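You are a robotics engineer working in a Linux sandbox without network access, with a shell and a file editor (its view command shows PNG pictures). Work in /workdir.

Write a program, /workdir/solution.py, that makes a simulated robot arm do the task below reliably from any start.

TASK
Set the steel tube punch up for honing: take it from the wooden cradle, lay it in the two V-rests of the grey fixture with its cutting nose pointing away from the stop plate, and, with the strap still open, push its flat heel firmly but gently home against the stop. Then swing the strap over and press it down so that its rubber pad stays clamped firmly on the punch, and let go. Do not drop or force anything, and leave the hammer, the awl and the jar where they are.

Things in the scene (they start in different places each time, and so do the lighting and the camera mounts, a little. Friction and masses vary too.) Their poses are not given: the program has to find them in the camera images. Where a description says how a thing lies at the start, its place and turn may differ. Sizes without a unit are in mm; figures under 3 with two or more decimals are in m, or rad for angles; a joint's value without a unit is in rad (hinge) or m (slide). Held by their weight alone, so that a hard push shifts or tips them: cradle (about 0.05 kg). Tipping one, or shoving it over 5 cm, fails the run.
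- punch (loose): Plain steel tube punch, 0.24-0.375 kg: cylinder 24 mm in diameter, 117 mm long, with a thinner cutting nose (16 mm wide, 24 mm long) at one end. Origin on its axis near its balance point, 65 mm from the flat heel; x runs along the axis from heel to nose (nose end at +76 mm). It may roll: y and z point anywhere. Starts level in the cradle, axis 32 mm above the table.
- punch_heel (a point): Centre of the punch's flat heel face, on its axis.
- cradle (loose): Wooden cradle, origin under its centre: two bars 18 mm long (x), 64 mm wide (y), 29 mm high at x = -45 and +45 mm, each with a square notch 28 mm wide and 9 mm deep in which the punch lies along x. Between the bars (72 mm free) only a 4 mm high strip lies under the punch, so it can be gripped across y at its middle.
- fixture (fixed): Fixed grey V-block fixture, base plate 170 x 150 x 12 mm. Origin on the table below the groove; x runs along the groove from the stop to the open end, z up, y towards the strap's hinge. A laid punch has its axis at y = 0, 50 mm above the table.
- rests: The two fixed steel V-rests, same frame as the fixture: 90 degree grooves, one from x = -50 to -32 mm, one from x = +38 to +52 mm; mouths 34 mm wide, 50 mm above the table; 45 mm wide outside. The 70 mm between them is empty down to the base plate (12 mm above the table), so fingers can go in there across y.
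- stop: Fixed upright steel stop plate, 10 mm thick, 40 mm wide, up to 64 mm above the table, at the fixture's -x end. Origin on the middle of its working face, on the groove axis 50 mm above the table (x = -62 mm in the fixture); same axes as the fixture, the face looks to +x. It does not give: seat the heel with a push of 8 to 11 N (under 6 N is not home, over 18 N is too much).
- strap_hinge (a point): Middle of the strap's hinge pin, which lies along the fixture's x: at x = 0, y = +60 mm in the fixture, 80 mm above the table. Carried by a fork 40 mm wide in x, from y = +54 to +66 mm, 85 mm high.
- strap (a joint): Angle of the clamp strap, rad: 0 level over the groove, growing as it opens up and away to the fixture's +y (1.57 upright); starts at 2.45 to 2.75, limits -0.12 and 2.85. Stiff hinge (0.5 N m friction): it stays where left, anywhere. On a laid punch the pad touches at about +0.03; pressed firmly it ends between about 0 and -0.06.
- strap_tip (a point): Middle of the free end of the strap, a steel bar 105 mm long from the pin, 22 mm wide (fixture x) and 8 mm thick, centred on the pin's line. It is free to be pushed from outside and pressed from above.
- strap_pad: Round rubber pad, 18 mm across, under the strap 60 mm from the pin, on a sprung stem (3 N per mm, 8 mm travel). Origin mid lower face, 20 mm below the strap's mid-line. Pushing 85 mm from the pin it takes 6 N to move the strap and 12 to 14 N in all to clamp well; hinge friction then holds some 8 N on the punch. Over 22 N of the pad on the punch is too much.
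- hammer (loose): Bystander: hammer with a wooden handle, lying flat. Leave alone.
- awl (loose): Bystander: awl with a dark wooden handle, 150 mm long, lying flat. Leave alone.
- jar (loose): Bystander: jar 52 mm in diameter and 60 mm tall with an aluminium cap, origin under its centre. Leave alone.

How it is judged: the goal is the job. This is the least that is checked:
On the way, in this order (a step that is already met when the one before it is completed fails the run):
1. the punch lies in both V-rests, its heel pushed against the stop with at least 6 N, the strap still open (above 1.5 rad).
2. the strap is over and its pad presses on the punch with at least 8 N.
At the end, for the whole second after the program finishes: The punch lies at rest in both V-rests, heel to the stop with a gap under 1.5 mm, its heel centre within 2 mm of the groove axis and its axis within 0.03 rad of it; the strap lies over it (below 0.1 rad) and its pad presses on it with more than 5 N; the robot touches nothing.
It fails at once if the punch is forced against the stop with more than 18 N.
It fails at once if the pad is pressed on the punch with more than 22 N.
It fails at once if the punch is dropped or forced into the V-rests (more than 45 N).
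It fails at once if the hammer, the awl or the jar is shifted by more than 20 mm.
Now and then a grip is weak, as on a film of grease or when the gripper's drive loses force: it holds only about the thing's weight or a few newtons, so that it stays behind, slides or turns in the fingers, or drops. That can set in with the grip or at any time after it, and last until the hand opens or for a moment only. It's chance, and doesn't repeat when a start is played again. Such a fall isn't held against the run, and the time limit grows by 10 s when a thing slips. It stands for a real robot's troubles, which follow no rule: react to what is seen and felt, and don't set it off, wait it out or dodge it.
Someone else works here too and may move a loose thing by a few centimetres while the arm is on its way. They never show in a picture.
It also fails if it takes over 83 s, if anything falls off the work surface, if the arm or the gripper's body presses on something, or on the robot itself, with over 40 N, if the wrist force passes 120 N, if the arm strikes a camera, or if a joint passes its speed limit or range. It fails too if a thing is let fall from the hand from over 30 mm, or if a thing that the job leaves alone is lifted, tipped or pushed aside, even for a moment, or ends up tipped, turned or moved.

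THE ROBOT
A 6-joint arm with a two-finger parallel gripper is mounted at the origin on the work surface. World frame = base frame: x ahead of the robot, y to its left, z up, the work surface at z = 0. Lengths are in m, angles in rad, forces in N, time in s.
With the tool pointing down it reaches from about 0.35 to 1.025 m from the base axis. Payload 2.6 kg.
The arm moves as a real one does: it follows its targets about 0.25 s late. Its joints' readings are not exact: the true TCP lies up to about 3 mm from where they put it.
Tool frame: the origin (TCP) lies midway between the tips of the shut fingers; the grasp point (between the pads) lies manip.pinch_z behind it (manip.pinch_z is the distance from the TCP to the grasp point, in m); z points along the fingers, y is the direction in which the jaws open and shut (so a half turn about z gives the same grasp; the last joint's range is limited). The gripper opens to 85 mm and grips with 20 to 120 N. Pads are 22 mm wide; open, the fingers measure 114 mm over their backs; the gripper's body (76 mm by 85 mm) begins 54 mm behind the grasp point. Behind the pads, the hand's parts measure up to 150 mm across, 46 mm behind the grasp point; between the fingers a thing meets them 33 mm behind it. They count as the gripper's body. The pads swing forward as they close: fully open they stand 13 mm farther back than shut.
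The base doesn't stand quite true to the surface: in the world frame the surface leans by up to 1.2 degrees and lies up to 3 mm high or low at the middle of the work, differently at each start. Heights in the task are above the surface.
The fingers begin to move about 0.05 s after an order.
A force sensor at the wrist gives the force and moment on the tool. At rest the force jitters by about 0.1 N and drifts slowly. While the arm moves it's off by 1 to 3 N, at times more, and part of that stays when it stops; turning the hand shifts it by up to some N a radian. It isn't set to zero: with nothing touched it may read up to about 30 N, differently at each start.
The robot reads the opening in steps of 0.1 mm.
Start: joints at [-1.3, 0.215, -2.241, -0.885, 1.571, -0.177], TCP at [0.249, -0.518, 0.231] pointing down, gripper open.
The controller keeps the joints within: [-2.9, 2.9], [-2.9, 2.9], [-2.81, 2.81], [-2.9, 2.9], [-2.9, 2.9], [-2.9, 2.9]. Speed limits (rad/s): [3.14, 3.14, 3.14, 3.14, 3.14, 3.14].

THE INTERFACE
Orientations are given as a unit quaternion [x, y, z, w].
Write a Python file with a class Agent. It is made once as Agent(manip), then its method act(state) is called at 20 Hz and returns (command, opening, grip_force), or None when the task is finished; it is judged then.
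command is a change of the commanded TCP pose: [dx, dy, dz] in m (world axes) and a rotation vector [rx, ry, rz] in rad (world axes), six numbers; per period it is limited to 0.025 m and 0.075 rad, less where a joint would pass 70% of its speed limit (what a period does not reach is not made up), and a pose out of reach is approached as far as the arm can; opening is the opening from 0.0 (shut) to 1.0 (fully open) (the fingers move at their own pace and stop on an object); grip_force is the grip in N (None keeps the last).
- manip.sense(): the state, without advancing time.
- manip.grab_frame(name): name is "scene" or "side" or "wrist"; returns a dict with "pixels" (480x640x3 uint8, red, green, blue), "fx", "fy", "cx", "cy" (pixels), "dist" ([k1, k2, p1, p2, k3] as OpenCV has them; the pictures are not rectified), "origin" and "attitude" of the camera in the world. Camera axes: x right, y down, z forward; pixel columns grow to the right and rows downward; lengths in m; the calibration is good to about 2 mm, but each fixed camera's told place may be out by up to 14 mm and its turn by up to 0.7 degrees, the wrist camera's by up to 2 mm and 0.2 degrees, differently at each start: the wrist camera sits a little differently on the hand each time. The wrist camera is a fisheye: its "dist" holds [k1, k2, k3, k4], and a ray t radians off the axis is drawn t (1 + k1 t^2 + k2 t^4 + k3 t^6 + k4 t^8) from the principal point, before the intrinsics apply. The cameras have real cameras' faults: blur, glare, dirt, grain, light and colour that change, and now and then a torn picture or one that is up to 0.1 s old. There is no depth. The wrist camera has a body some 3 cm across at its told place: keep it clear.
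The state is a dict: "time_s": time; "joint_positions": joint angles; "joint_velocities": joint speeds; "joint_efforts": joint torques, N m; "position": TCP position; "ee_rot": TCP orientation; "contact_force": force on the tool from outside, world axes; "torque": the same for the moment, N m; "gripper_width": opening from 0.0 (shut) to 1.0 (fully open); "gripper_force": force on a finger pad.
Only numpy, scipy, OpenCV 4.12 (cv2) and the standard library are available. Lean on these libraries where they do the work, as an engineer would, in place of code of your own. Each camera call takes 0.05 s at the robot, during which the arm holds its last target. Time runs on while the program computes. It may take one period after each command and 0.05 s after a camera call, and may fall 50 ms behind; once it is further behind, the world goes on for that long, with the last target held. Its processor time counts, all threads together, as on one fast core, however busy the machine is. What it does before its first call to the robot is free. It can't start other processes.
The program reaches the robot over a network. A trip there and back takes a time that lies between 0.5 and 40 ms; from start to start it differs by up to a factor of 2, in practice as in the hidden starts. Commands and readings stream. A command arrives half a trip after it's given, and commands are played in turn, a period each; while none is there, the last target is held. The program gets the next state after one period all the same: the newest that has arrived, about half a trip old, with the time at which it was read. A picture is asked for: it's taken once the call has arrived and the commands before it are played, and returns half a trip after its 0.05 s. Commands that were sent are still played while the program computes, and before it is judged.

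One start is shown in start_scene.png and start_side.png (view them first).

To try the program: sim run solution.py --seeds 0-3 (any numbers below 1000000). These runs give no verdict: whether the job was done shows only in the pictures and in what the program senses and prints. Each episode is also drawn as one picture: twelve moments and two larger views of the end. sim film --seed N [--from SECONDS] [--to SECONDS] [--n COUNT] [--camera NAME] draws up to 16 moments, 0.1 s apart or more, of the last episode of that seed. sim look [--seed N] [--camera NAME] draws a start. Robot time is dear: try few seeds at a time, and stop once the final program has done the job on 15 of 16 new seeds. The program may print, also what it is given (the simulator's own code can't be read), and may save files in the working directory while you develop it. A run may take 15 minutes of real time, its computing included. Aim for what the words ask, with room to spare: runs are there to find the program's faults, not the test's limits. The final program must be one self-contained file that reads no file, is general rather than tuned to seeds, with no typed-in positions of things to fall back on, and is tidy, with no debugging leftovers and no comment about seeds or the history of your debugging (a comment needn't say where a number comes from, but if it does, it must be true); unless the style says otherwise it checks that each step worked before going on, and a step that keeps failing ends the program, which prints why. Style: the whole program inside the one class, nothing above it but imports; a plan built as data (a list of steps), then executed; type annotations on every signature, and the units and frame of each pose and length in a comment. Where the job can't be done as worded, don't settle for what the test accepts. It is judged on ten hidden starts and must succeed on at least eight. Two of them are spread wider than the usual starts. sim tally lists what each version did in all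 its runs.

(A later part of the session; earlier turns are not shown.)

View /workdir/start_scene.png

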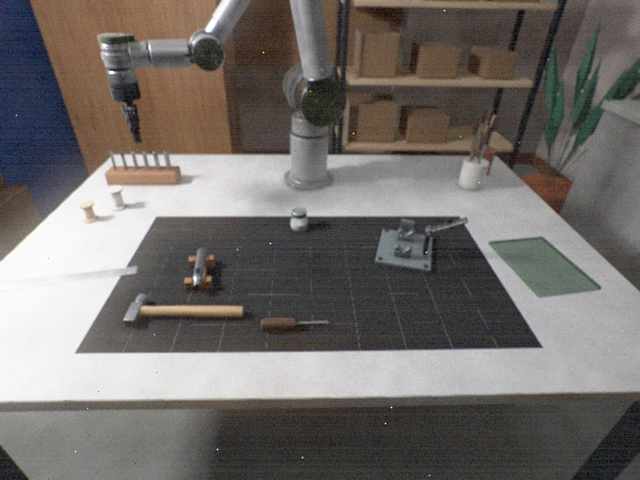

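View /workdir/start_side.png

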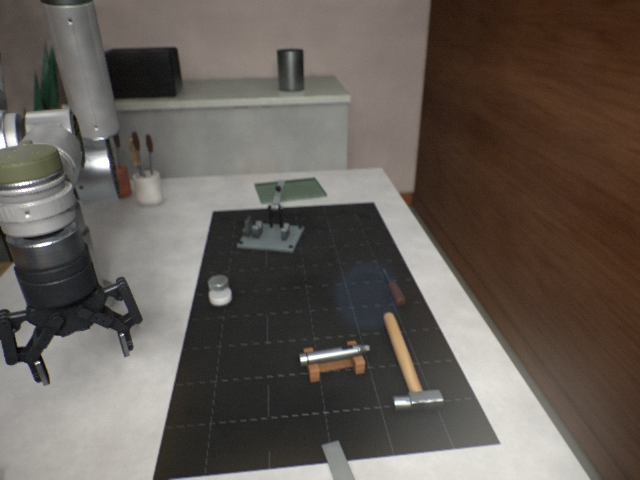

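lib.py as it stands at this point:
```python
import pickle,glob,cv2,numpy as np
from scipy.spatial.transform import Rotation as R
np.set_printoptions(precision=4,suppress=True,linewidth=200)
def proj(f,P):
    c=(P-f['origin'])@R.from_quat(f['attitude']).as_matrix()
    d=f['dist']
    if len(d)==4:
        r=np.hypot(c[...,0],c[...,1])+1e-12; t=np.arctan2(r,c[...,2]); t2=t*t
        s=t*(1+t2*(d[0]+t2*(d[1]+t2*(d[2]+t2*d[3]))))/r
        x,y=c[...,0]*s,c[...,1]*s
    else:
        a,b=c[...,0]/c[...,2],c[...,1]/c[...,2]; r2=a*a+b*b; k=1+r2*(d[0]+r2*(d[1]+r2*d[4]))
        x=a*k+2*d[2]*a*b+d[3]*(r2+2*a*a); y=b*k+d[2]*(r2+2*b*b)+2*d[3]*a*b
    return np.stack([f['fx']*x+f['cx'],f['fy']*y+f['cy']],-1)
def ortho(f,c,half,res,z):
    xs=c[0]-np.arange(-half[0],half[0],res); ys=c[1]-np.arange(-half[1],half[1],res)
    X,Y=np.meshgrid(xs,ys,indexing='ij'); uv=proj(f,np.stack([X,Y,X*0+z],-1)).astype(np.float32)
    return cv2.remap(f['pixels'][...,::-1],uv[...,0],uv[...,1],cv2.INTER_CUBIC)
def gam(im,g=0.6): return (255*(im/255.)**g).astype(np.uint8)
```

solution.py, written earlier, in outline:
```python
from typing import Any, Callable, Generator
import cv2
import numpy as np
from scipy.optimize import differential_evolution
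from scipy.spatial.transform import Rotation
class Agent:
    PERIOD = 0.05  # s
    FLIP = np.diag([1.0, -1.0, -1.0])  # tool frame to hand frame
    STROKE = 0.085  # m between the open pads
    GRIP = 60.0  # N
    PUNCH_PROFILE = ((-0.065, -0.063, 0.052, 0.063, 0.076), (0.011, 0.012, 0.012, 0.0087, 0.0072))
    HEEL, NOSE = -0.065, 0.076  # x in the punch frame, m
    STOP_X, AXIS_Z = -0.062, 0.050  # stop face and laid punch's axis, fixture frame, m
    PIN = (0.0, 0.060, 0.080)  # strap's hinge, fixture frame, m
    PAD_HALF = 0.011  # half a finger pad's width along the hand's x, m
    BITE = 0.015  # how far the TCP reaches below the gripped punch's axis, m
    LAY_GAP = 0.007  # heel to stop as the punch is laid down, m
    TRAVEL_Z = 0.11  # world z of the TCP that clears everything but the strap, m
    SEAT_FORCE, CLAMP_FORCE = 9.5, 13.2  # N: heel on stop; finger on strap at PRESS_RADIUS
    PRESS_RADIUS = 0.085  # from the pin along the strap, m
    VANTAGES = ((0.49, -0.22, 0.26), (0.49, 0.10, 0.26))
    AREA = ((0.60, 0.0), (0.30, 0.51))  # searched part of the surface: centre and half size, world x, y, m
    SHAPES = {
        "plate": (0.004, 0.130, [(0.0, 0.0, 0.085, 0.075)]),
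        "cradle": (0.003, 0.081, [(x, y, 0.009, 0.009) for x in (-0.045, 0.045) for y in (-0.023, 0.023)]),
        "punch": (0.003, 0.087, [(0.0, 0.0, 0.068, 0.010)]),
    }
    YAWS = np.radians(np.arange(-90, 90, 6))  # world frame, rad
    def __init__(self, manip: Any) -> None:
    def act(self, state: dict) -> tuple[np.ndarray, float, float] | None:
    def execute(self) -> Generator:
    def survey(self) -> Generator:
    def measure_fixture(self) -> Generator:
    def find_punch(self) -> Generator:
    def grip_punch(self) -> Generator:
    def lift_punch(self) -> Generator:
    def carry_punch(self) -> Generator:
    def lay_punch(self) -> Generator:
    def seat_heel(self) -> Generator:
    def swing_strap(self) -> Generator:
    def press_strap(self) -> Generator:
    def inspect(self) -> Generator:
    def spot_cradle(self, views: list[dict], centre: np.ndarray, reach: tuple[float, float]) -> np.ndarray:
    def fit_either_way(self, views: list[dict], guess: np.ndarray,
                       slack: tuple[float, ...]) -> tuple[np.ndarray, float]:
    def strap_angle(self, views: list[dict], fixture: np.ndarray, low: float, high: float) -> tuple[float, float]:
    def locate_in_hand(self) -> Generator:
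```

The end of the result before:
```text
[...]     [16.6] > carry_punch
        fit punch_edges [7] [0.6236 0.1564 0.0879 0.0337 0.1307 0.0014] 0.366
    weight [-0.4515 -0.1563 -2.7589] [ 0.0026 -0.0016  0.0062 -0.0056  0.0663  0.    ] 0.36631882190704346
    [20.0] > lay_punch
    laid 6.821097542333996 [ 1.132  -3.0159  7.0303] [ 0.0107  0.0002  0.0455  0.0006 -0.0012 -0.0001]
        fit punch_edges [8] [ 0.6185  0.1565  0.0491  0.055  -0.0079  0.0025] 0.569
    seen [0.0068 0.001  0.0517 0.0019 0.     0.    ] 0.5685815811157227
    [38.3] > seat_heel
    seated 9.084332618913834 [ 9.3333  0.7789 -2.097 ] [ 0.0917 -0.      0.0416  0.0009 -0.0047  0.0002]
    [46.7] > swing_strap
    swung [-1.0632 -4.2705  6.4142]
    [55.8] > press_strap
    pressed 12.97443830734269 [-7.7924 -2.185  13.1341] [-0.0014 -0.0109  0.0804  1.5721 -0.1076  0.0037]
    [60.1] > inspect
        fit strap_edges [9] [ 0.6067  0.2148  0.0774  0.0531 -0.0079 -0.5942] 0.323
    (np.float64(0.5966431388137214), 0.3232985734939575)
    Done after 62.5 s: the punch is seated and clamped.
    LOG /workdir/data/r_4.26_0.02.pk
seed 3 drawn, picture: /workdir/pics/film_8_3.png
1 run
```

```bash
cd /workdir; cat > show.py <<'E'
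from lib import *
import sys,os
from solution import Agent
A=Agent(None)
def load(p):
    L,V,FITS,F=pickle.load(open(p,'rb'))
    W=[]
    for i,v in enumerate(V):
        w=Agent.make_view([v]); w['id']=i; W.append(w)
    return L,W,FITS,F
def draw(v,items,scale=3,half=80,c=None):
    im=gam(v['colour'][...,::-1].astype(np.uint8),.65); im=cv2.resize(im,None,fx=scale,fy=scale,interpolation=cv2.INTER_CUBIC)
    for ed,T in items:
        m=ed(A.within(T,v['eye'])[:3]); uv=(proj(v,m[:,:3]@T[:3,:3].T+T[:3,3])+.5)*scale-.5
        for u in uv: cv2.circle(im,tuple(np.round(u*8).astype(int)),8,(0,255,0),-1,cv2.LINE_AA,3)
    c=(uv.max(0)+uv.min(0))/2 if c is None else np.array(c)*scale
    return cv2.getRectSubPix(im,(half*2*scale,half*2*scale),(float(c[0]),float(c[1])))
def grid(o,n=3,name='m.png'):
    o=o+[o[0]*0]*(-len(o)%n); cv2.imwrite(name,np.vstack([np.hstack(o[i:i+n]) for i in range(0,len(o),n)]))
def trace(L,F,t0,t1,step=1):
    for l in [l for l in L if t0<=l['time_s']<=t1][::step]:
        print(f"{l['time_s']:.2f} {l['cur'][:6]}",'cmd',(A.within(F,l['target'])[:3]*1e3).round(2),'at',(A.within(F,l['hand'])[:3]*1e3).round(2),'F',(l['F']@F[:3,:3]).round(1),f"w {l['gripper_width']*85:.1f} g {l['gripper_force']:.0f}")
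if __name__=='__main__':
    L,V,FITS,F=load(sys.argv[1])
    if len(sys.argv)>2 and sys.argv[2]=='t': trace(L,F,float(sys.argv[3]),float(sys.argv[4]),int(sys.argv[5]) if len(sys.argv)>5 else 1)
    else:
        o=[]
        for k in range(int(sys.argv[2]) if len(sys.argv)>2 else 4,len(V)):
            fs=[f for f in FITS if k in f[0]]
            b={}
            for f in fs:
                if f[1] not in b or f[3]>b[f[1]][3]: b[f[1]]=f
            im=draw(V[k],[(getattr(A,f[1]),f[2]) for f in b.values()],3,80,None if b else (330,260))
            cv2.putText(im,f"{k} {V[k]['cur']} {V[k]['t']:.1f} "+' '.join(f'{f[3]:.2f}' for f in b.values()),(5,20),0,.6,(0,255,255),1); o.append(im)
        grid(o)
E
f=data/r_4.26_0.02.pk; python3 show.py $f; python3 show.py $f t 13.4 16.6 2; python3 show.py $f t 21.4 25; python3 show.py $f t 25 37 12; python3 show.py $f t 40.8 45.5
```

```bash
cd /workdir; f=data/r_4.26_0.02.pk; python3 show.py $f t 50.5 61 2
```

View /workdir/m.png

View /workdir/pics/film_8_3.png

```text
13.43 grip_p cmd [-103.58 -340.47   33.12] at [-103.23 -340.49   53.05] F [-0.2 -0.4  0.9] w 55.0 g 0
13.53 grip_p cmd [-103.48 -340.42   26.1 ] at [-103.19 -340.28   46.81] F [ 0.2 -0.4 -0.8] w 55.0 g 0
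13.62 grip_p cmd [-103.4  -340.38   20.58] at [-103.18 -340.14   39.73] F [ 0.1 -0.9 -0.5] w 55.0 g 0
13.72 grip_p cmd [-103.36 -340.35   17.41] at [-103.17 -340.01   32.59] F [-0.4 -0.2 -0.4] w 55.0 g 0
13.82 grip_p cmd [-103.35 -340.35   16.97] at [-103.19 -339.95   26.23] F [ 0.5 -0.8  0.3] w 55.0 g 0
13.93 grip_p cmd [-103.35 -340.35   16.97] at [-103.21 -339.84   21.46] F [ 0.1  0.2 -0.4] w 55.0 g 0
14.03 grip_p cmd [-103.35 -340.35   16.97] at [-103.11 -339.84   18.94] F [-0.4  0.4  0.2] w 55.0 g 0
14.12 grip_p cmd [-103.35 -340.35   16.97] at [-102.89 -339.95   18.03] F [-0.2  0.4  0.1] w 55.0 g 0
14.22 grip_p cmd [-103.35 -340.35   16.97] at [-102.8  -339.99   17.67] F [0.2 0.  0.2] w 55.0 g 0
14.32 grip_p cmd [-103.35 -340.35   16.97] at [-102.76 -340.     17.47] F [0.1 0.2 0. ] w 55.0 g 0
14.43 grip_p cmd [-103.35 -340.35   16.97] at [-102.8  -339.98   17.32] F [0.2 0.2 0.1] w 55.0 g 0
14.53 grip_p cmd [-103.35 -340.35   16.97] at [-102.83 -339.98   17.22] F [ 0.1  0.1 -0.2] w 55.0 g 0
14.62 grip_p cmd [-103.35 -340.35   16.97] at [-102.87 -339.95   17.14] F [-0.  -0.1 -0.1] w 43.0 g 0
14.72 grip_p cmd [-103.35 -340.35   16.97] at [-102.89 -339.93   17.1 ] F [-0.2 -0.  -0.1] w 28.1 g 0
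14.82 lift_p cmd [-103.35 -340.35   17.49] at [-102.73 -340.18   17.34] F [-0.3 -0.3  3.2] w 22.0 g 59
14.93 lift_p cmd [-103.32 -340.34   20.86] at [-102.74 -340.15   17.32] F [-0.4 -0.2  2.4] w 22.0 g 59
15.03 lift_p cmd [-103.28 -340.33   25.72] at [-102.74 -340.17   17.33] F [-0.3 -0.2  1.5] w 22.0 g 59
15.12 lift_p cmd [-103.25 -340.32   30.08] at [-102.79 -340.16   17.41] F [ 0.8 -0.6 -1.1] w 22.0 g 59
15.22 lift_p cmd [-103.23 -340.31   31.97] at [-102.93 -339.94   19.57] F [-0.9  0.  -3.8] w 22.0 g 59
15.32 lift_p cmd [-103.23 -340.31   31.97] at [-101.27 -341.15   25.61] F [ 0.1 -0.4 -2.5] w 22.0 g 59
15.43 lift_p cmd [-103.23 -340.31   31.97] at [-101.7  -340.67   29.2 ] F [ 0.2  0.1 -2.8] w 22.0 g 59
15.53 lift_p cmd [-103.23 -340.31   31.97] at [-102.1  -340.45   30.96] F [ 0.4 -0.3 -3.1] w 22.0 g 59
15.62 lift_p cmd [-103.23 -340.31   31.97] at [-102.49 -340.24   31.53] F [ 0.4 -0.3 -3. ] w 22.0 g 59
15.72 lift_p cmd [-103.23 -340.31   31.97] at [-102.69 -340.07   31.73] F [ 0.4 -0.3 -3.2] w 22.0 g 59
15.82 lift_p cmd [-103.23 -340.31   31.97] at [-102.8  -340.03   31.83] F [ 0.4 -0.5 -3.1] w 22.0 g 59
15.93 lift_p cmd [-103.23 -340.31   31.97] at [-102.83 -340.     31.9 ] F [ 0.4 -0.4 -3.1] w 22.0 g 59
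16.02 lift_p cmd [-103.23 -340.31   31.97] at [-102.84 -339.98   31.96] F [ 0.2 -0.4 -3.1] w 22.0 g 59
16.36 lift_p cmd [-103.23 -340.31   31.97] at [-102.86 -339.96   32.02] F [ 0.3 -0.4 -3. ] w 22.0 g 59
16.46 lift_p cmd [-103.23 -340.31   31.97] at [-102.86 -339.96   32.01] F [ 0.3 -0.3 -3. ] w 22.0 g 59
16.56 carry_ cmd [-103.22 -340.31   33.58] at [-102.88 -339.97   32.01] F [ 0.2 -0.3 -3.1] w 22.0 g 59
21.40 lay_pu cmd [ 7.89  1.57 49.67] at [ 8.74  2.2  50.12] F [-0.5 -0.4 -2.6] w 22.0 g 59
21.45 lay_pu cmd [ 7.89  1.57 49.67] at [ 8.65  2.17 50.06] F [-0.5 -0.2 -2.7] w 22.0 g 59
21.50 lay_pu cmd [ 7.89  1.57 49.47] at [ 8.57  2.13 49.99] F [0.1 0.  0. ] w 22.0 g 59
21.55 lay_pu cmd [ 7.89  1.57 49.27] at [ 8.51  2.1  49.92] F [-0.   0.  -0.1] w 22.0 g 59
21.60 lay_pu cmd [ 7.89  1.57 49.07] at [ 8.46  2.09 49.88] F [-0.  0.  0.] w 22.0 g 59
21.65 lay_pu cmd [ 7.89  1.57 48.87] at [ 8.45  2.07 49.83] F [ 0.  -0.2 -0.1] w 22.0 g 59
21.70 lay_pu cmd [ 7.89  1.57 48.68] at [ 8.42  2.06 49.75] F [ 0.2 -0.   0.1] w 22.0 g 59
21.75 lay_pu cmd [ 7.89  1.57 48.48] at [ 8.42  2.04 49.65] F [0.  0.  0.1] w 22.0 g 59
21.80 lay_pu cmd [ 7.89  1.57 48.28] at [ 8.37  2.03 49.46] F [ 0.1 -0.3 -0. ] w 22.0 g 59
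21.85 lay_pu cmd [ 7.89  1.57 48.09] at [ 8.32  2.01 49.26] F [ 0.4 -0.   0.2] w 22.0 g 59
21.90 lay_pu cmd [ 7.89  1.57 47.89] at [ 8.26  2.02 49.04] F [ 0.3  0.2 -0.1] w 22.0 g 59
21.95 lay_pu cmd [ 7.89  1.57 47.7 ] at [ 8.23  2.01 48.83] F [ 0.  -0.   0.2] w 22.0 g 59
22.00 lay_pu cmd [ 7.89  1.57 47.5 ] at [ 8.17  2.   48.61] F [ 0.3  0.1 -0.2] w 22.0 g 59
22.05 lay_pu cmd [ 7.89  1.57 47.3 ] at [ 8.09  2.01 48.39] F [ 0.3  0.1 -0.3] w 22.0 g 59
22.10 lay_pu cmd [ 7.89  1.57 47.1 ] at [ 8.08  1.99 48.19] F [ 0.1  0.  -0.1] w 22.0 g 59
22.15 lay_pu cmd [ 7.89  1.57 46.9 ] at [ 8.02  2.01 47.97] F [ 0.1 -0.2 -0.2] w 22.0 g 59
22.20 lay_pu cmd [ 7.89  1.57 46.7 ] at [ 7.96  1.99 47.74] F [ 0.   0.1 -0.2] w 22.0 g 59
22.25 lay_pu cmd [ 7.89  1.57 46.5 ] at [ 7.89  2.   47.5 ] F [-0.   0.2 -0.1] w 22.0 g 59
22.30 lay_pu cmd [ 7.89  1.57 46.3 ] at [ 7.85  1.98 47.28] F [-0.1  0.1  0. ] w 22.0 g 59
22.35 lay_pu cmd [ 7.89  1.57 46.11] at [ 7.8   1.97 47.06] F [-0.1  0.4  0.2] w 22.0 g 59
22.40 lay_pu cmd [ 7.89  1.57 45.91] at [ 7.77  1.97 46.86] F [-0.2  0.2 -0.1] w 22.0 g 59
22.45 lay_pu cmd [ 7.89  1.57 45.72] at [ 7.71  1.98 46.62] F [-0.2  0.   0.3] w 22.0 g 59
22.50 lay_pu cmd [ 7.89  1.57 45.52] at [ 7.64  1.96 46.38] F [-0.   0.   0.1] w 22.0 g 59
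22.55 lay_pu cmd [ 7.89  1.57 45.33] at [ 7.61  1.98 46.17] F [ 0.2 -0.1  0.1] w 22.0 g 59
22.60 lay_pu cmd [ 7.89  1.57 45.14] at [ 7.56  1.97 45.96] F [ 0.1 -0.   0.2] w 22.0 g 59
22.65 lay_pu cmd [ 7.89  1.57 44.95] at [ 7.49  1.94 45.71] F [ 0.2 -0.1  0.4] w 22.0 g 59
22.70 lay_pu cmd [ 7.89  1.57 44.76] at [ 7.45  1.96 45.51] F [-0.1  0.   0.2] w 22.0 g 59
22.75 lay_pu cmd [ 7.89  1.57 44.56] at [ 7.39  1.96 45.27] F [0.3 0.2 0.1] w 22.0 g 59
22.80 lay_pu cmd [ 7.89  1.57 44.36] at [ 7.34  1.96 45.07] F [ 0.1 -0.1 -0. ] w 22.0 g 59
22.85 lay_pu cmd [ 7.89  1.57 44.17] at [ 7.3   1.95 44.85] F [0.2 0.2 0. ] w 22.0 g 59
22.90 lay_pu cmd [ 7.89  1.57 43.97] at [ 7.22  1.96 44.62] F [-0.   0.2  0. ] w 22.0 g 59
22.95 lay_pu cmd [ 7.89  1.57 43.78] at [ 7.19  1.94 44.41] F [0.2 0.  0.4] w 22.0 g 59
23.00 lay_pu cmd [ 7.89  1.57 43.58] at [ 7.11  1.93 44.17] F [ 0.3 -0.1 -0.1] w 22.0 g 59
23.05 lay_pu cmd [ 7.89  1.57 43.38] at [ 7.12  1.94 43.98] F [ 0.  -0.  -0.1] w 22.0 g 59
23.10 lay_pu cmd [ 7.89  1.57 43.18] at [ 7.41  1.96 43.9 ] F [ 0.   0.3 -0.2] w 22.0 g 59
23.15 lay_pu cmd [ 7.89  1.57 42.98] at [ 7.72  1.95 43.91] F [ 0.4 -0.  -0.1] w 22.0 g 59
23.20 lay_pu cmd [ 7.89  1.57 42.78] at [ 7.93  1.96 43.85] F [ 0.4  0.2 -0.1] w 22.0 g 59
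23.25 lay_pu cmd [ 7.89  1.57 42.58] at [ 8.01  1.98 43.67] F [ 0.3  0.4 -0.1] w 22.0 g 59
23.30 lay_pu cmd [ 7.89  1.57 42.38] at [ 8.04  1.99 43.46] F [ 0.6  0.1 -0.3] w 22.0 g 59
23.35 lay_pu cmd [ 7.89  1.57 42.18] at [ 8.11  1.97 43.31] F [ 0.4 -0.  -0.1] w 22.0 g 59
23.40 lay_pu cmd [ 7.89  1.57 41.98] at [ 8.16  1.98 43.15] F [ 0.5 -0.  -0.1] w 22.0 g 59
23.45 lay_pu cmd [ 7.89  1.57 41.78] at [ 8.19  2.   42.96] F [ 0.3  0.3 -0.3] w 22.0 g 59
23.50 lay_pu cmd [ 7.89  1.57 41.58] at [ 8.2   1.98 42.74] F [ 0.4 -0.1 -0.4] w 22.0 g 59
23.55 lay_pu cmd [ 7.89  1.57 41.38] at [ 8.24  2.01 42.59] F [ 0.5  0.2 -0.1] w 22.0 g 59
23.60 lay_pu cmd [ 7.89  1.57 41.18] at [ 8.24  2.   42.36] F [ 0.3  0.  -0.3] w 22.0 g 59
23.65 lay_pu cmd [ 7.89  1.57 40.98] at [ 8.27  1.97 42.2 ] F [ 0.4  0.2 -0.1] w 22.0 g 59
23.70 lay_pu cmd [ 7.89  1.57 40.78] at [ 8.29  1.96 42.  ] F [ 0.1  0.1 -0.1] w 22.0 g 59
23.75 lay_pu cmd [ 7.89  1.57 40.58] at [ 8.29  1.97 41.82] F [ 0.3  0.2 -0.2] w 22.0 g 59
23.80 lay_pu cmd [ 7.89  1.57 40.38] at [ 8.31  1.96 41.61] F [ 0.2  0.3 -0.1] w 22.0 g 59
23.85 lay_pu cmd [ 7.89  1.57 40.19] at [ 8.33  1.91 41.45] F [0.  0.1 0.2] w 22.0 g 59
23.90 lay_pu cmd [ 7.89  1.57 40.02] at [ 8.39  1.88 41.31] F [ 0.2 -0.1  0.7] w 22.0 g 59
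23.95 lay_pu cmd [ 7.89  1.57 39.86] at [ 8.42  1.86 41.15] F [-0.1 -0.3  1.1] w 22.0 g 59
24.00 lay_pu cmd [ 7.89  1.57 39.71] at [ 8.48  1.8  41.01] F [ 0.  -0.6  1.1] w 22.0 g 59
24.05 lay_pu cmd [ 7.89  1.57 39.57] at [ 8.51  1.77 40.84] F [ 0.2 -0.8  1.6] w 22.0 g 59
24.10 lay_pu cmd [ 7.89  1.57 39.45] at [ 8.54  1.72 40.68] F [-0.  -1.   1.9] w 22.0 g 59
24.15 lay_pu cmd [ 7.89  1.57 39.33] at [ 8.59  1.7  40.56] F [-0.2 -1.2  2. ] w 22.0 g 59
24.20 lay_pu cmd [ 7.89  1.57 39.22] at [ 8.62  1.66 40.41] F [ 0.  -1.4  2.3] w 22.0 g 59
24.25 lay_pu cmd [ 7.89  1.57 39.13] at [ 8.63  1.64 40.29] F [-0.1 -1.3  2.8] w 22.0 g 59
24.30 lay_pu cmd [ 7.89  1.57 39.06] at [ 8.66  1.64 40.17] F [-0.3 -1.3  3.3] w 22.0 g 59
24.35 lay_pu cmd [ 7.89  1.57 39.  ] at [ 8.67  1.64 40.03] F [-0.  -1.3  3.5] w 22.0 g 59
24.40 lay_pu cmd [ 7.89  1.57 38.96] at [ 8.69  1.64 39.92] F [-0.3 -1.4  3.9] w 22.0 g 59
24.45 lay_pu cmd [ 7.89  1.57 38.93] at [ 8.71  1.63 39.84] F [-0.2 -1.6  4.3] w 22.0 g 59
24.50 lay_pu cmd [ 7.89  1.57 38.92] at [ 8.75  1.63 39.77] F [-0.1 -1.4  4.7] w 22.0 g 59
24.55 lay_pu cmd [ 7.89  1.57 38.91] at [ 8.74  1.62 39.67] F [-0.  -1.5  4.8] w 22.0 g 59
24.60 lay_pu cmd [ 7.89  1.57 38.92] at [ 8.75  1.62 39.6 ] F [ 0.2 -1.6  5.3] w 22.0 g 59
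24.65 lay_pu cmd [ 7.89  1.57 38.93] at [ 8.76  1.63 39.54] F [ 0.4 -1.5  5.3] w 22.0 g 59
24.70 lay_pu cmd [ 7.89  1.57 38.95] at [ 8.79  1.61 39.51] F [ 0.6 -1.6  5.6] w 22.0 g 59
24.75 lay_pu cmd [ 7.89  1.57 38.98] at [ 8.78  1.61 39.47] F [ 0.5 -1.5  5.7] w 22.0 g 59
24.80 lay_pu cmd [ 7.89  1.57 39.01] at [ 8.78  1.61 39.45] F [ 0.6 -1.6  5.8] w 22.0 g 59
24.85 lay_pu cmd [ 7.89  1.57 39.05] at [ 8.79  1.61 39.43] F [ 0.6 -1.5  5.9] w 22.0 g 59
24.90 lay_pu cmd [ 7.89  1.57 39.08] at [ 8.79  1.6  39.43] F [ 0.7 -1.5  5.9] w 22.0 g 59
24.95 lay_pu cmd [ 7.89  1.57 39.12] at [ 8.78  1.6  39.41] F [ 0.8 -1.8  6. ] w 22.0 g 59
25.00 lay_pu cmd [ 7.89  1.57 39.16] at [ 8.78  1.65 39.42] F [ 0.9 -2.1  5.9] w 22.0 g 59
25.00 lay_pu cmd [ 7.89  1.57 39.16] at [ 8.78  1.65 39.42] F [ 0.9 -2.1  5.9] w 22.0 g 59
25.60 lay_pu cmd [ 7.89  1.57 39.57] at [ 8.78  1.69 39.44] F [ 0.9 -2.4  5.8] w 22.0 g 60
26.20 lay_pu cmd [ 7.89  1.57 40.02] at [ 8.64  1.76 39.26] F [ 1.6 -3.1  6.5] w 22.0 g 60
26.80 lay_pu cmd [ 7.89  1.57 40.16] at [ 8.29  1.85 40.  ] F [ 0.7 -3.4  3.3] w 22.0 g 59
27.40 lay_pu cmd [ 7.89  1.57 39.27] at [ 8.17  1.96 40.05] F [ 0.8 -4.3  3.2] w 22.0 g 59
28.00 lay_pu cmd [ 7.89  1.57 38.42] at [ 8.56  2.28 40.09] F [-0.  -4.1  4.5] w 22.0 g 59
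28.60 lay_pu cmd [ 7.89  1.57 39.29] at [ 8.48  1.97 39.07] F [ 1.3 -5.3  7.4] w 22.0 g 60
29.20 lay_pu cmd [ 7.89  1.57 40.4 ] at [ 8.46  1.97 39.07] F [ 1.2 -5.3  7.3] w 22.0 g 60
29.80 lay_pu cmd [ 7.89  1.57 41.51] at [ 8.47  1.97 39.06] F [ 1.1 -5.4  7.4] w 22.0 g 60
30.40 lay_pu cmd [ 7.89  1.57 42.36] at [ 8.42  1.98 39.44] F [ 0.2 -5.4  5.6] w 22.0 g 60
31.00 lay_pu cmd [ 7.89  1.57 41.46] at [ 7.84  2.65 41.38] F [-0.2 -2.   1.4] w 22.0 g 59
31.60 lay_pu cmd [ 7.89  1.57 39.72] at [ 7.86  2.68 41.45] F [-0.3 -1.9  1.4] w 22.0 g 59
32.20 lay_pu cmd [ 7.89  1.57 38.94] at [ 7.89  1.85 39.34] F [ 0.7 -4.   5.9] w 22.0 g 60
32.80 lay_pu cmd [ 7.89  1.57 39.77] at [ 8.01  1.85 38.94] F [-2.5 -4.7  6.7] w 22.0 g 60
33.40 lay_pu cmd [ 7.89  1.57 40.58] at [ 8.01  1.84 38.93] F [-2.4 -4.6  6.7] w 22.0 g 60
34.00 lay_pu cmd [ 7.89  1.57 41.41] at [ 8.02  1.85 38.95] F [-2.3 -4.6  6.8] w 22.0 g 60
34.60 lay_pu cmd [ 7.89  1.57 42.23] at [ 8.01  1.86 38.94] F [-2.2 -4.5  6.7] w 22.0 g 60
35.20 lay_pu cmd [ 7.89  1.57 41.55] at [ 8.56  2.68 42.01] F [-0.1 -0.7  0.1] w 22.0 g 59
35.80 lay_pu cmd [ 7.89  1.57 39.29] at [ 8.61  2.7  42.08] F [-0.1 -0.6  0.3] w 22.0 g 59
36.40 lay_pu cmd [ 7.89  1.57 38.7 ] at [ 8.56  1.72 39.24] F [ 0.7 -3.2  6.4] w 22.0 g 60
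37.00 lay_pu cmd [ 4.92  0.98 59.93] at [ 7.7   2.57 38.16] F [-0.2  0.1  3.1] w 40.0 g 0
40.83 seat_h cmd [97.9  0.  40. ] at [99.45  0.41 40.35] F [-0.1 -0.1  0.1] w 0.0 g 0
40.88 seat_h cmd [97.8  0.  40. ] at [99.52  0.42 40.41] F [-0.1 -0.1  0.3] w 0.0 g 0
40.92 seat_h cmd [97.7  0.  40. ] at [99.57  0.42 40.47] F [ 0. -0. -0.] w 0.0 g 0
40.98 seat_h cmd [97.6  0.  40. ] at [99.6   0.42 40.5 ] F [ 0.  -0.1  0.2] w 0.0 g 0
41.02 seat_h cmd [97.5  0.  40. ] at [99.65  0.42 40.54] F [-0.2 -0.1  0.2] w 0.0 g 0
41.08 seat_h cmd [97.4  0.  40. ] at [99.69  0.42 40.59] F [-0.4 -0.1  0.2] w 0.0 g 0
41.12 seat_h cmd [97.3  0.  40. ] at [99.74  0.44 40.64] F [-0.1 -0.1  0.1] w 0.0 g 0
41.17 seat_h cmd [97.2  0.  40. ] at [99.8   0.41 40.71] F [-0.1 -0.2  0. ] w 0.0 g 0
41.23 seat_h cmd [97.1  0.  40. ] at [99.76  0.4  40.73] F [ 0.4 -0.2  0.4] w 0.0 g 0
41.27 seat_h cmd [97.  0. 40.] at [99.3   0.38 40.46] F [ 0.1 -0.4  0.5] w 0.0 g 0
41.33 seat_h cmd [96.9  0.  40. ] at [98.68  0.39 39.98] F [ 0.1 -0.1  0.1] w 0.0 g 0
41.38 seat_h cmd [96.8  0.  40. ] at [98.18  0.39 39.66] F [ 0.2 -0.1 -0.1] w 0.0 g 0
41.42 seat_h cmd [96.7  0.  40. ] at [97.95  0.37 39.59] F [ 0.1 -0.4 -0.2] w 0.0 g 0
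41.48 seat_h cmd [96.6  0.  40. ] at [97.74  0.35 39.47] F [ 0.2 -0.3  0. ] w 0.0 g 0
41.52 seat_h cmd [96.5  0.  40. ] at [97.5   0.37 39.32] F [-0.1  0.2 -0.1] w 0.0 g 0
41.58 seat_h cmd [96.4  0.  40. ] at [97.26  0.35 39.17] F [0.4 0.2 0.2] w 0.0 g 0
41.62 seat_h cmd [96.3  0.  40. ] at [97.07  0.33 39.07] F [ 0.3 -0.1 -0. ] w 0.0 g 0
41.67 seat_h cmd [96.2  0.  40. ] at [96.9   0.32 38.98] F [ 0.   0.  -0.2] w 0.0 g 0
41.73 seat_h cmd [96.1  0.  40. ] at [96.76  0.33 38.9 ] F [ 0.1 -0.2 -0.2] w 0.0 g 0
41.77 seat_h cmd [96.  0. 40.] at [96.6   0.34 38.82] F [ 0.1 -0.3 -0.1] w 0.0 g 0
41.83 seat_h cmd [95.9  0.  40. ] at [96.45  0.45 38.76] F [ 0.2 -0.   0. ] w 0.0 g 0
41.88 seat_h cmd [95.8  0.  40. ] at [96.28  0.47 38.64] F [ 0.1 -0.3  0.1] w 0.0 g 0
41.92 seat_h cmd [95.7  0.  40. ] at [96.16  0.46 38.6 ] F [ 0.3 -0.1  0.2] w 0.0 g 0
41.98 seat_h cmd [95.6  0.  40. ] at [96.01  0.44 38.5 ] F [ 0.2 -0.1  0.2] w 0.0 g 0
42.02 seat_h cmd [95.5  0.  40. ] at [95.9   0.42 38.44] F [ 0.2 -0.1  0.2] w 0.0 g 0
42.08 seat_h cmd [95.4  0.  40. ] at [95.73  0.46 38.36] F [ 0.1 -0.2  0.3] w 0.0 g 0
42.12 seat_h cmd [95.3  0.  40. ] at [95.63  0.41 38.39] F [ 0.8  0.2 -0.4] w 0.0 g 0
42.17 seat_h cmd [95.2  0.  40. ] at [95.67  0.41 38.74] F [ 0.2 -0.2 -0.3] w 0.0 g 0
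42.23 seat_h cmd [95.1  0.  40. ] at [95.82  0.44 39.22] F [ 0.1 -0.4 -0.3] w 0.0 g 0
42.27 seat_h cmd [95.  0. 40.] at [95.88  0.46 39.56] F [-0.4 -0.1 -0.1] w 0.0 g 0
42.33 seat_h cmd [94.9  0.  40. ] at [95.8   0.43 39.68] F [0.1 0.  0. ] w 0.0 g 0
42.38 seat_h cmd [94.8  0.  40. ] at [95.74  0.41 39.79] F [-0.1 -0.   0. ] w 0.0 g 0
42.42 seat_h cmd [94.7  0.  40. ] at [95.65  0.46 39.88] F [ 0.4  0.1 -0.4] w 0.0 g 0
42.48 seat_h cmd [94.6  0.  40. ] at [95.58  0.43 39.9 ] F [ 0.8 -0.  -0.8] w 0.0 g 0
42.52 seat_h cmd [94.5  0.  40. ] at [95.51  0.41 39.93] F [ 0.9 -0.  -0.8] w 0.0 g 0
42.58 seat_h cmd [94.4  0.  40. ] at [95.42  0.44 39.99] F [ 0.8  0.1 -1. ] w 0.0 g 0
42.62 seat_h cmd [94.3  0.  40. ] at [95.33  0.42 40.  ] F [ 0.7  0.2 -0.8] w 0.0 g 0
42.67 seat_h cmd [94.2  0.  40. ] at [95.24  0.44 40.02] F [ 0.7  0.1 -0.5] w 0.0 g 0
42.73 seat_h cmd [94.1  0.  40. ] at [95.14  0.44 40.04] F [ 0.7 -0.1 -0.6] w 0.0 g 0
42.77 seat_h cmd [94.  0. 40.] at [95.03  0.4  40.02] F [ 0.9  0.1 -0.9] w 0.0 g 0
42.83 seat_h cmd [93.9  0.  40. ] at [94.93  0.41 40.04] F [ 0.9  0.  -0.8] w 0.0 g 0
42.88 seat_h cmd [93.8  0.  40. ] at [94.82  0.43 40.03] F [ 0.9  0.1 -1. ] w 0.0 g 0
42.92 seat_h cmd [93.7  0.  40. ] at [94.73  0.42 40.04] F [ 1.   0.2 -0.8] w 0.0 g 0
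42.98 seat_h cmd [93.6  0.  40. ] at [94.62  0.43 40.03] F [ 0.8  0.2 -1. ] w 0.0 g 0
43.02 seat_h cmd [93.5  0.  40. ] at [94.53  0.41 40.05] F [ 0.8  0.  -1. ] w 0.0 g 0
43.08 seat_h cmd [93.4  0.  40. ] at [94.44  0.43 40.06] F [ 0.6  0.2 -1. ] w 0.0 g 0
43.12 seat_h cmd [93.3  0.  40. ] at [94.33  0.41 40.04] F [ 1.   0.2 -0.9] w 0.0 g 0
43.17 seat_h cmd [93.2  0.  40. ] at [94.24  0.4  40.05] F [ 0.8  0.  -0.7] w 0.0 g 0
43.23 seat_h cmd [93.1  0.  40. ] at [94.14  0.4  40.06] F [ 1.   0.1 -0.7] w 0.0 g 0
43.27 seat_h cmd [93.  0. 40.] at [94.04  0.42 40.06] F [ 1.   0.1 -0.5] w 0.0 g 0
43.33 seat_h cmd [92.9  0.  40. ] at [93.94  0.4  40.05] F [ 0.8  0.1 -0.8] w 0.0 g 0
43.38 seat_h cmd [92.8  0.  40. ] at [93.84  0.39 40.06] F [ 0.6  0.1 -0.8] w 0.0 g 0
43.42 seat_h cmd [92.7  0.  40. ] at [93.73  0.4  40.04] F [ 0.7  0.1 -0.7] w 0.0 g 0
43.48 seat_h cmd [92.6  0.  40. ] at [93.63  0.4  40.05] F [ 0.7  0.2 -0.7] w 0.0 g 0
43.52 seat_h cmd [92.5  0.  40. ] at [93.52  0.4  40.03] F [ 0.9  0.2 -0.7] w 0.0 g 0
43.58 seat_h cmd [92.4  0.  40. ] at [93.45  0.38 40.08] F [ 0.8  0.1 -0.6] w 0.0 g 0
43.62 seat_h cmd [92.3  0.  40. ] at [93.35  0.38 40.07] F [ 0.9  0.1 -0.7] w 0.0 g 0
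43.67 seat_h cmd [92.2  0.  40. ] at [93.26  0.38 40.08] F [ 0.8  0.1 -0.9] w 0.0 g 0
43.73 seat_h cmd [92.1  0.  40. ] at [93.15  0.39 40.06] F [ 0.6  0.3 -0.6] w 0.0 g 0
43.77 seat_h cmd [92.  0. 40.] at [93.06  0.38 40.07] F [ 0.7  0.1 -0.7] w 0.0 g 0
43.83 seat_h cmd [91.9  0.  40. ] at [92.95  0.38 40.06] F [ 0.6 -0.  -0.8] w 0.0 g 0
43.88 seat_h cmd [91.8  0.  40. ] at [92.85  0.37 40.07] F [ 0.6  0.2 -0.8] w 0.0 g 0
43.92 seat_h cmd [91.7  0.  40. ] at [92.76  0.38 40.09] F [ 0.7  0.2 -0.8] w 0.0 g 0
43.98 seat_h cmd [91.6  0.  40. ] at [92.65  0.37 40.07] F [ 0.6  0.  -0.6] w 0.0 g 0
44.02 seat_h cmd [91.5  0.  40. ] at [92.55  0.38 40.07] F [ 0.8  0.3 -0.7] w 0.0 g 0
44.08 seat_h cmd [91.4  0.  40. ] at [92.46  0.38 40.08] F [ 0.6  0.1 -0.7] w 0.0 g 0
44.12 seat_h cmd [91.3  0.  40. ] at [92.36  0.36 40.07] F [ 0.7  0.2 -0.8] w 0.0 g 0
44.17 seat_h cmd [91.2  0.  40. ] at [92.26  0.38 40.08] F [ 0.6  0.2 -0.8] w 0.0 g 0
44.23 seat_h cmd [91.1  0.  40. ] at [92.16  0.38 40.08] F [ 0.6  0.3 -0.8] w 0.0 g 0
44.27 seat_h cmd [91.  0. 40.] at [92.06  0.37 40.08] F [ 0.8  0.3 -0.7] w 0.0 g 0
44.33 seat_h cmd [90.9  0.  40. ] at [91.94  0.38 40.06] F [ 0.7  0.4 -0.6] w 0.0 g 0
44.38 seat_h cmd [90.8  0.  40. ] at [91.86  0.38 40.08] F [ 0.8  0.1 -0.6] w 0.0 g 0
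44.42 seat_h cmd [90.7  0.  40. ] at [91.77  0.36 40.07] F [ 0.8  0.4 -0.6] w 0.0 g 0
44.48 seat_h cmd [90.6  0.  40. ] at [91.67  0.35 40.07] F [ 1.3  0.4 -0.9] w 0.0 g 1
44.52 seat_h cmd [90.5  0.  40. ] at [91.67  0.33 40.13] F [ 1.8  0.2 -1.3] w 0.0 g 1
44.58 seat_h cmd [90.4  0.  40. ] at [91.67  0.27 40.22] F [ 2.2  0.2 -1.5] w 0.0 g 1
44.62 seat_h cmd [90.3  0.  40. ] at [91.67  0.25 40.28] F [ 3.   0.4 -1.6] w 0.0 g 1
44.67 seat_h cmd [90.2  0.  40. ] at [91.67  0.26 40.38] F [ 3.4  0.2 -1.8] w 0.0 g 2
44.73 seat_h cmd [90.1  0.  40. ] at [91.67  0.12 40.47] F [ 3.9  0.  -1.6] w 0.0 g 2
44.77 seat_h cmd [90.01  0.   40.  ] at [91.67  0.08 40.55] F [ 4.7  0.4 -1.7] w -0.0 g 2
44.83 seat_h cmd [89.93  0.   40.  ] at [91.66  0.07 40.65] F [ 5.4  0.2 -1.8] w -0.0 g 3
44.88 seat_h cmd [89.86  0.   40.  ] at [91.68  0.06 40.76] F [ 6.1  0.2 -1.9] w -0.0 g 3
44.92 seat_h cmd [89.8  0.  40. ] at [91.65  0.04 40.8 ] F [ 6.5  0.2 -2. ] w -0.0 g 3
44.98 seat_h cmd [89.74  0.   40.  ] at [91.67  0.03 40.91] F [ 6.6  0.2 -2. ] w -0.0 g 3
45.02 seat_h cmd [89.69  0.   40.  ] at [91.67  0.03 40.99] F [ 6.9  0.3 -1.8] w -0.0 g 4
45.08 seat_h cmd [89.64  0.   40.  ] at [91.67  0.03 41.07] F [ 7.2  0.2 -1.8] w -0.0 g 4
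45.12 seat_h cmd [89.6  0.  40. ] at [91.69  0.   41.15] F [ 7.6  0.2 -2.2] w -0.0 g 4
45.17 seat_h cmd [89.57  0.   40.  ] at [91.69 -0.   41.21] F [ 7.8  0.1 -2.1] w -0.0 g 4
45.23 seat_h cmd [89.54  0.   40.  ] at [91.68  0.   41.26] F [ 7.9  0.1 -2.1] w -0.0 g 4
45.27 seat_h cmd [89.51  0.   40.  ] at [91.7  -0.04 41.33] F [ 8.3  0.2 -2.2] w -0.0 g 4
45.33 seat_h cmd [89.49  0.   40.  ] at [91.67 -0.   41.34] F [ 8.3  0.2 -2.1] w -0.0 g 4
45.38 seat_h cmd [89.47  0.   40.  ] at [91.69 -0.01 41.42] F [ 8.6  0.4 -2.2] w -0.0 g 4
45.42 seat_h cmd [89.45  0.   40.  ] at [91.67 -0.02 41.43] F [ 8.7  0.3 -2.1] w -0.0 g 4
45.48 seat_h cmd [89.44  0.   40.  ] at [91.69 -0.02 41.48] F [ 8.7  0.3 -2.2] w -0.0 g 4
```

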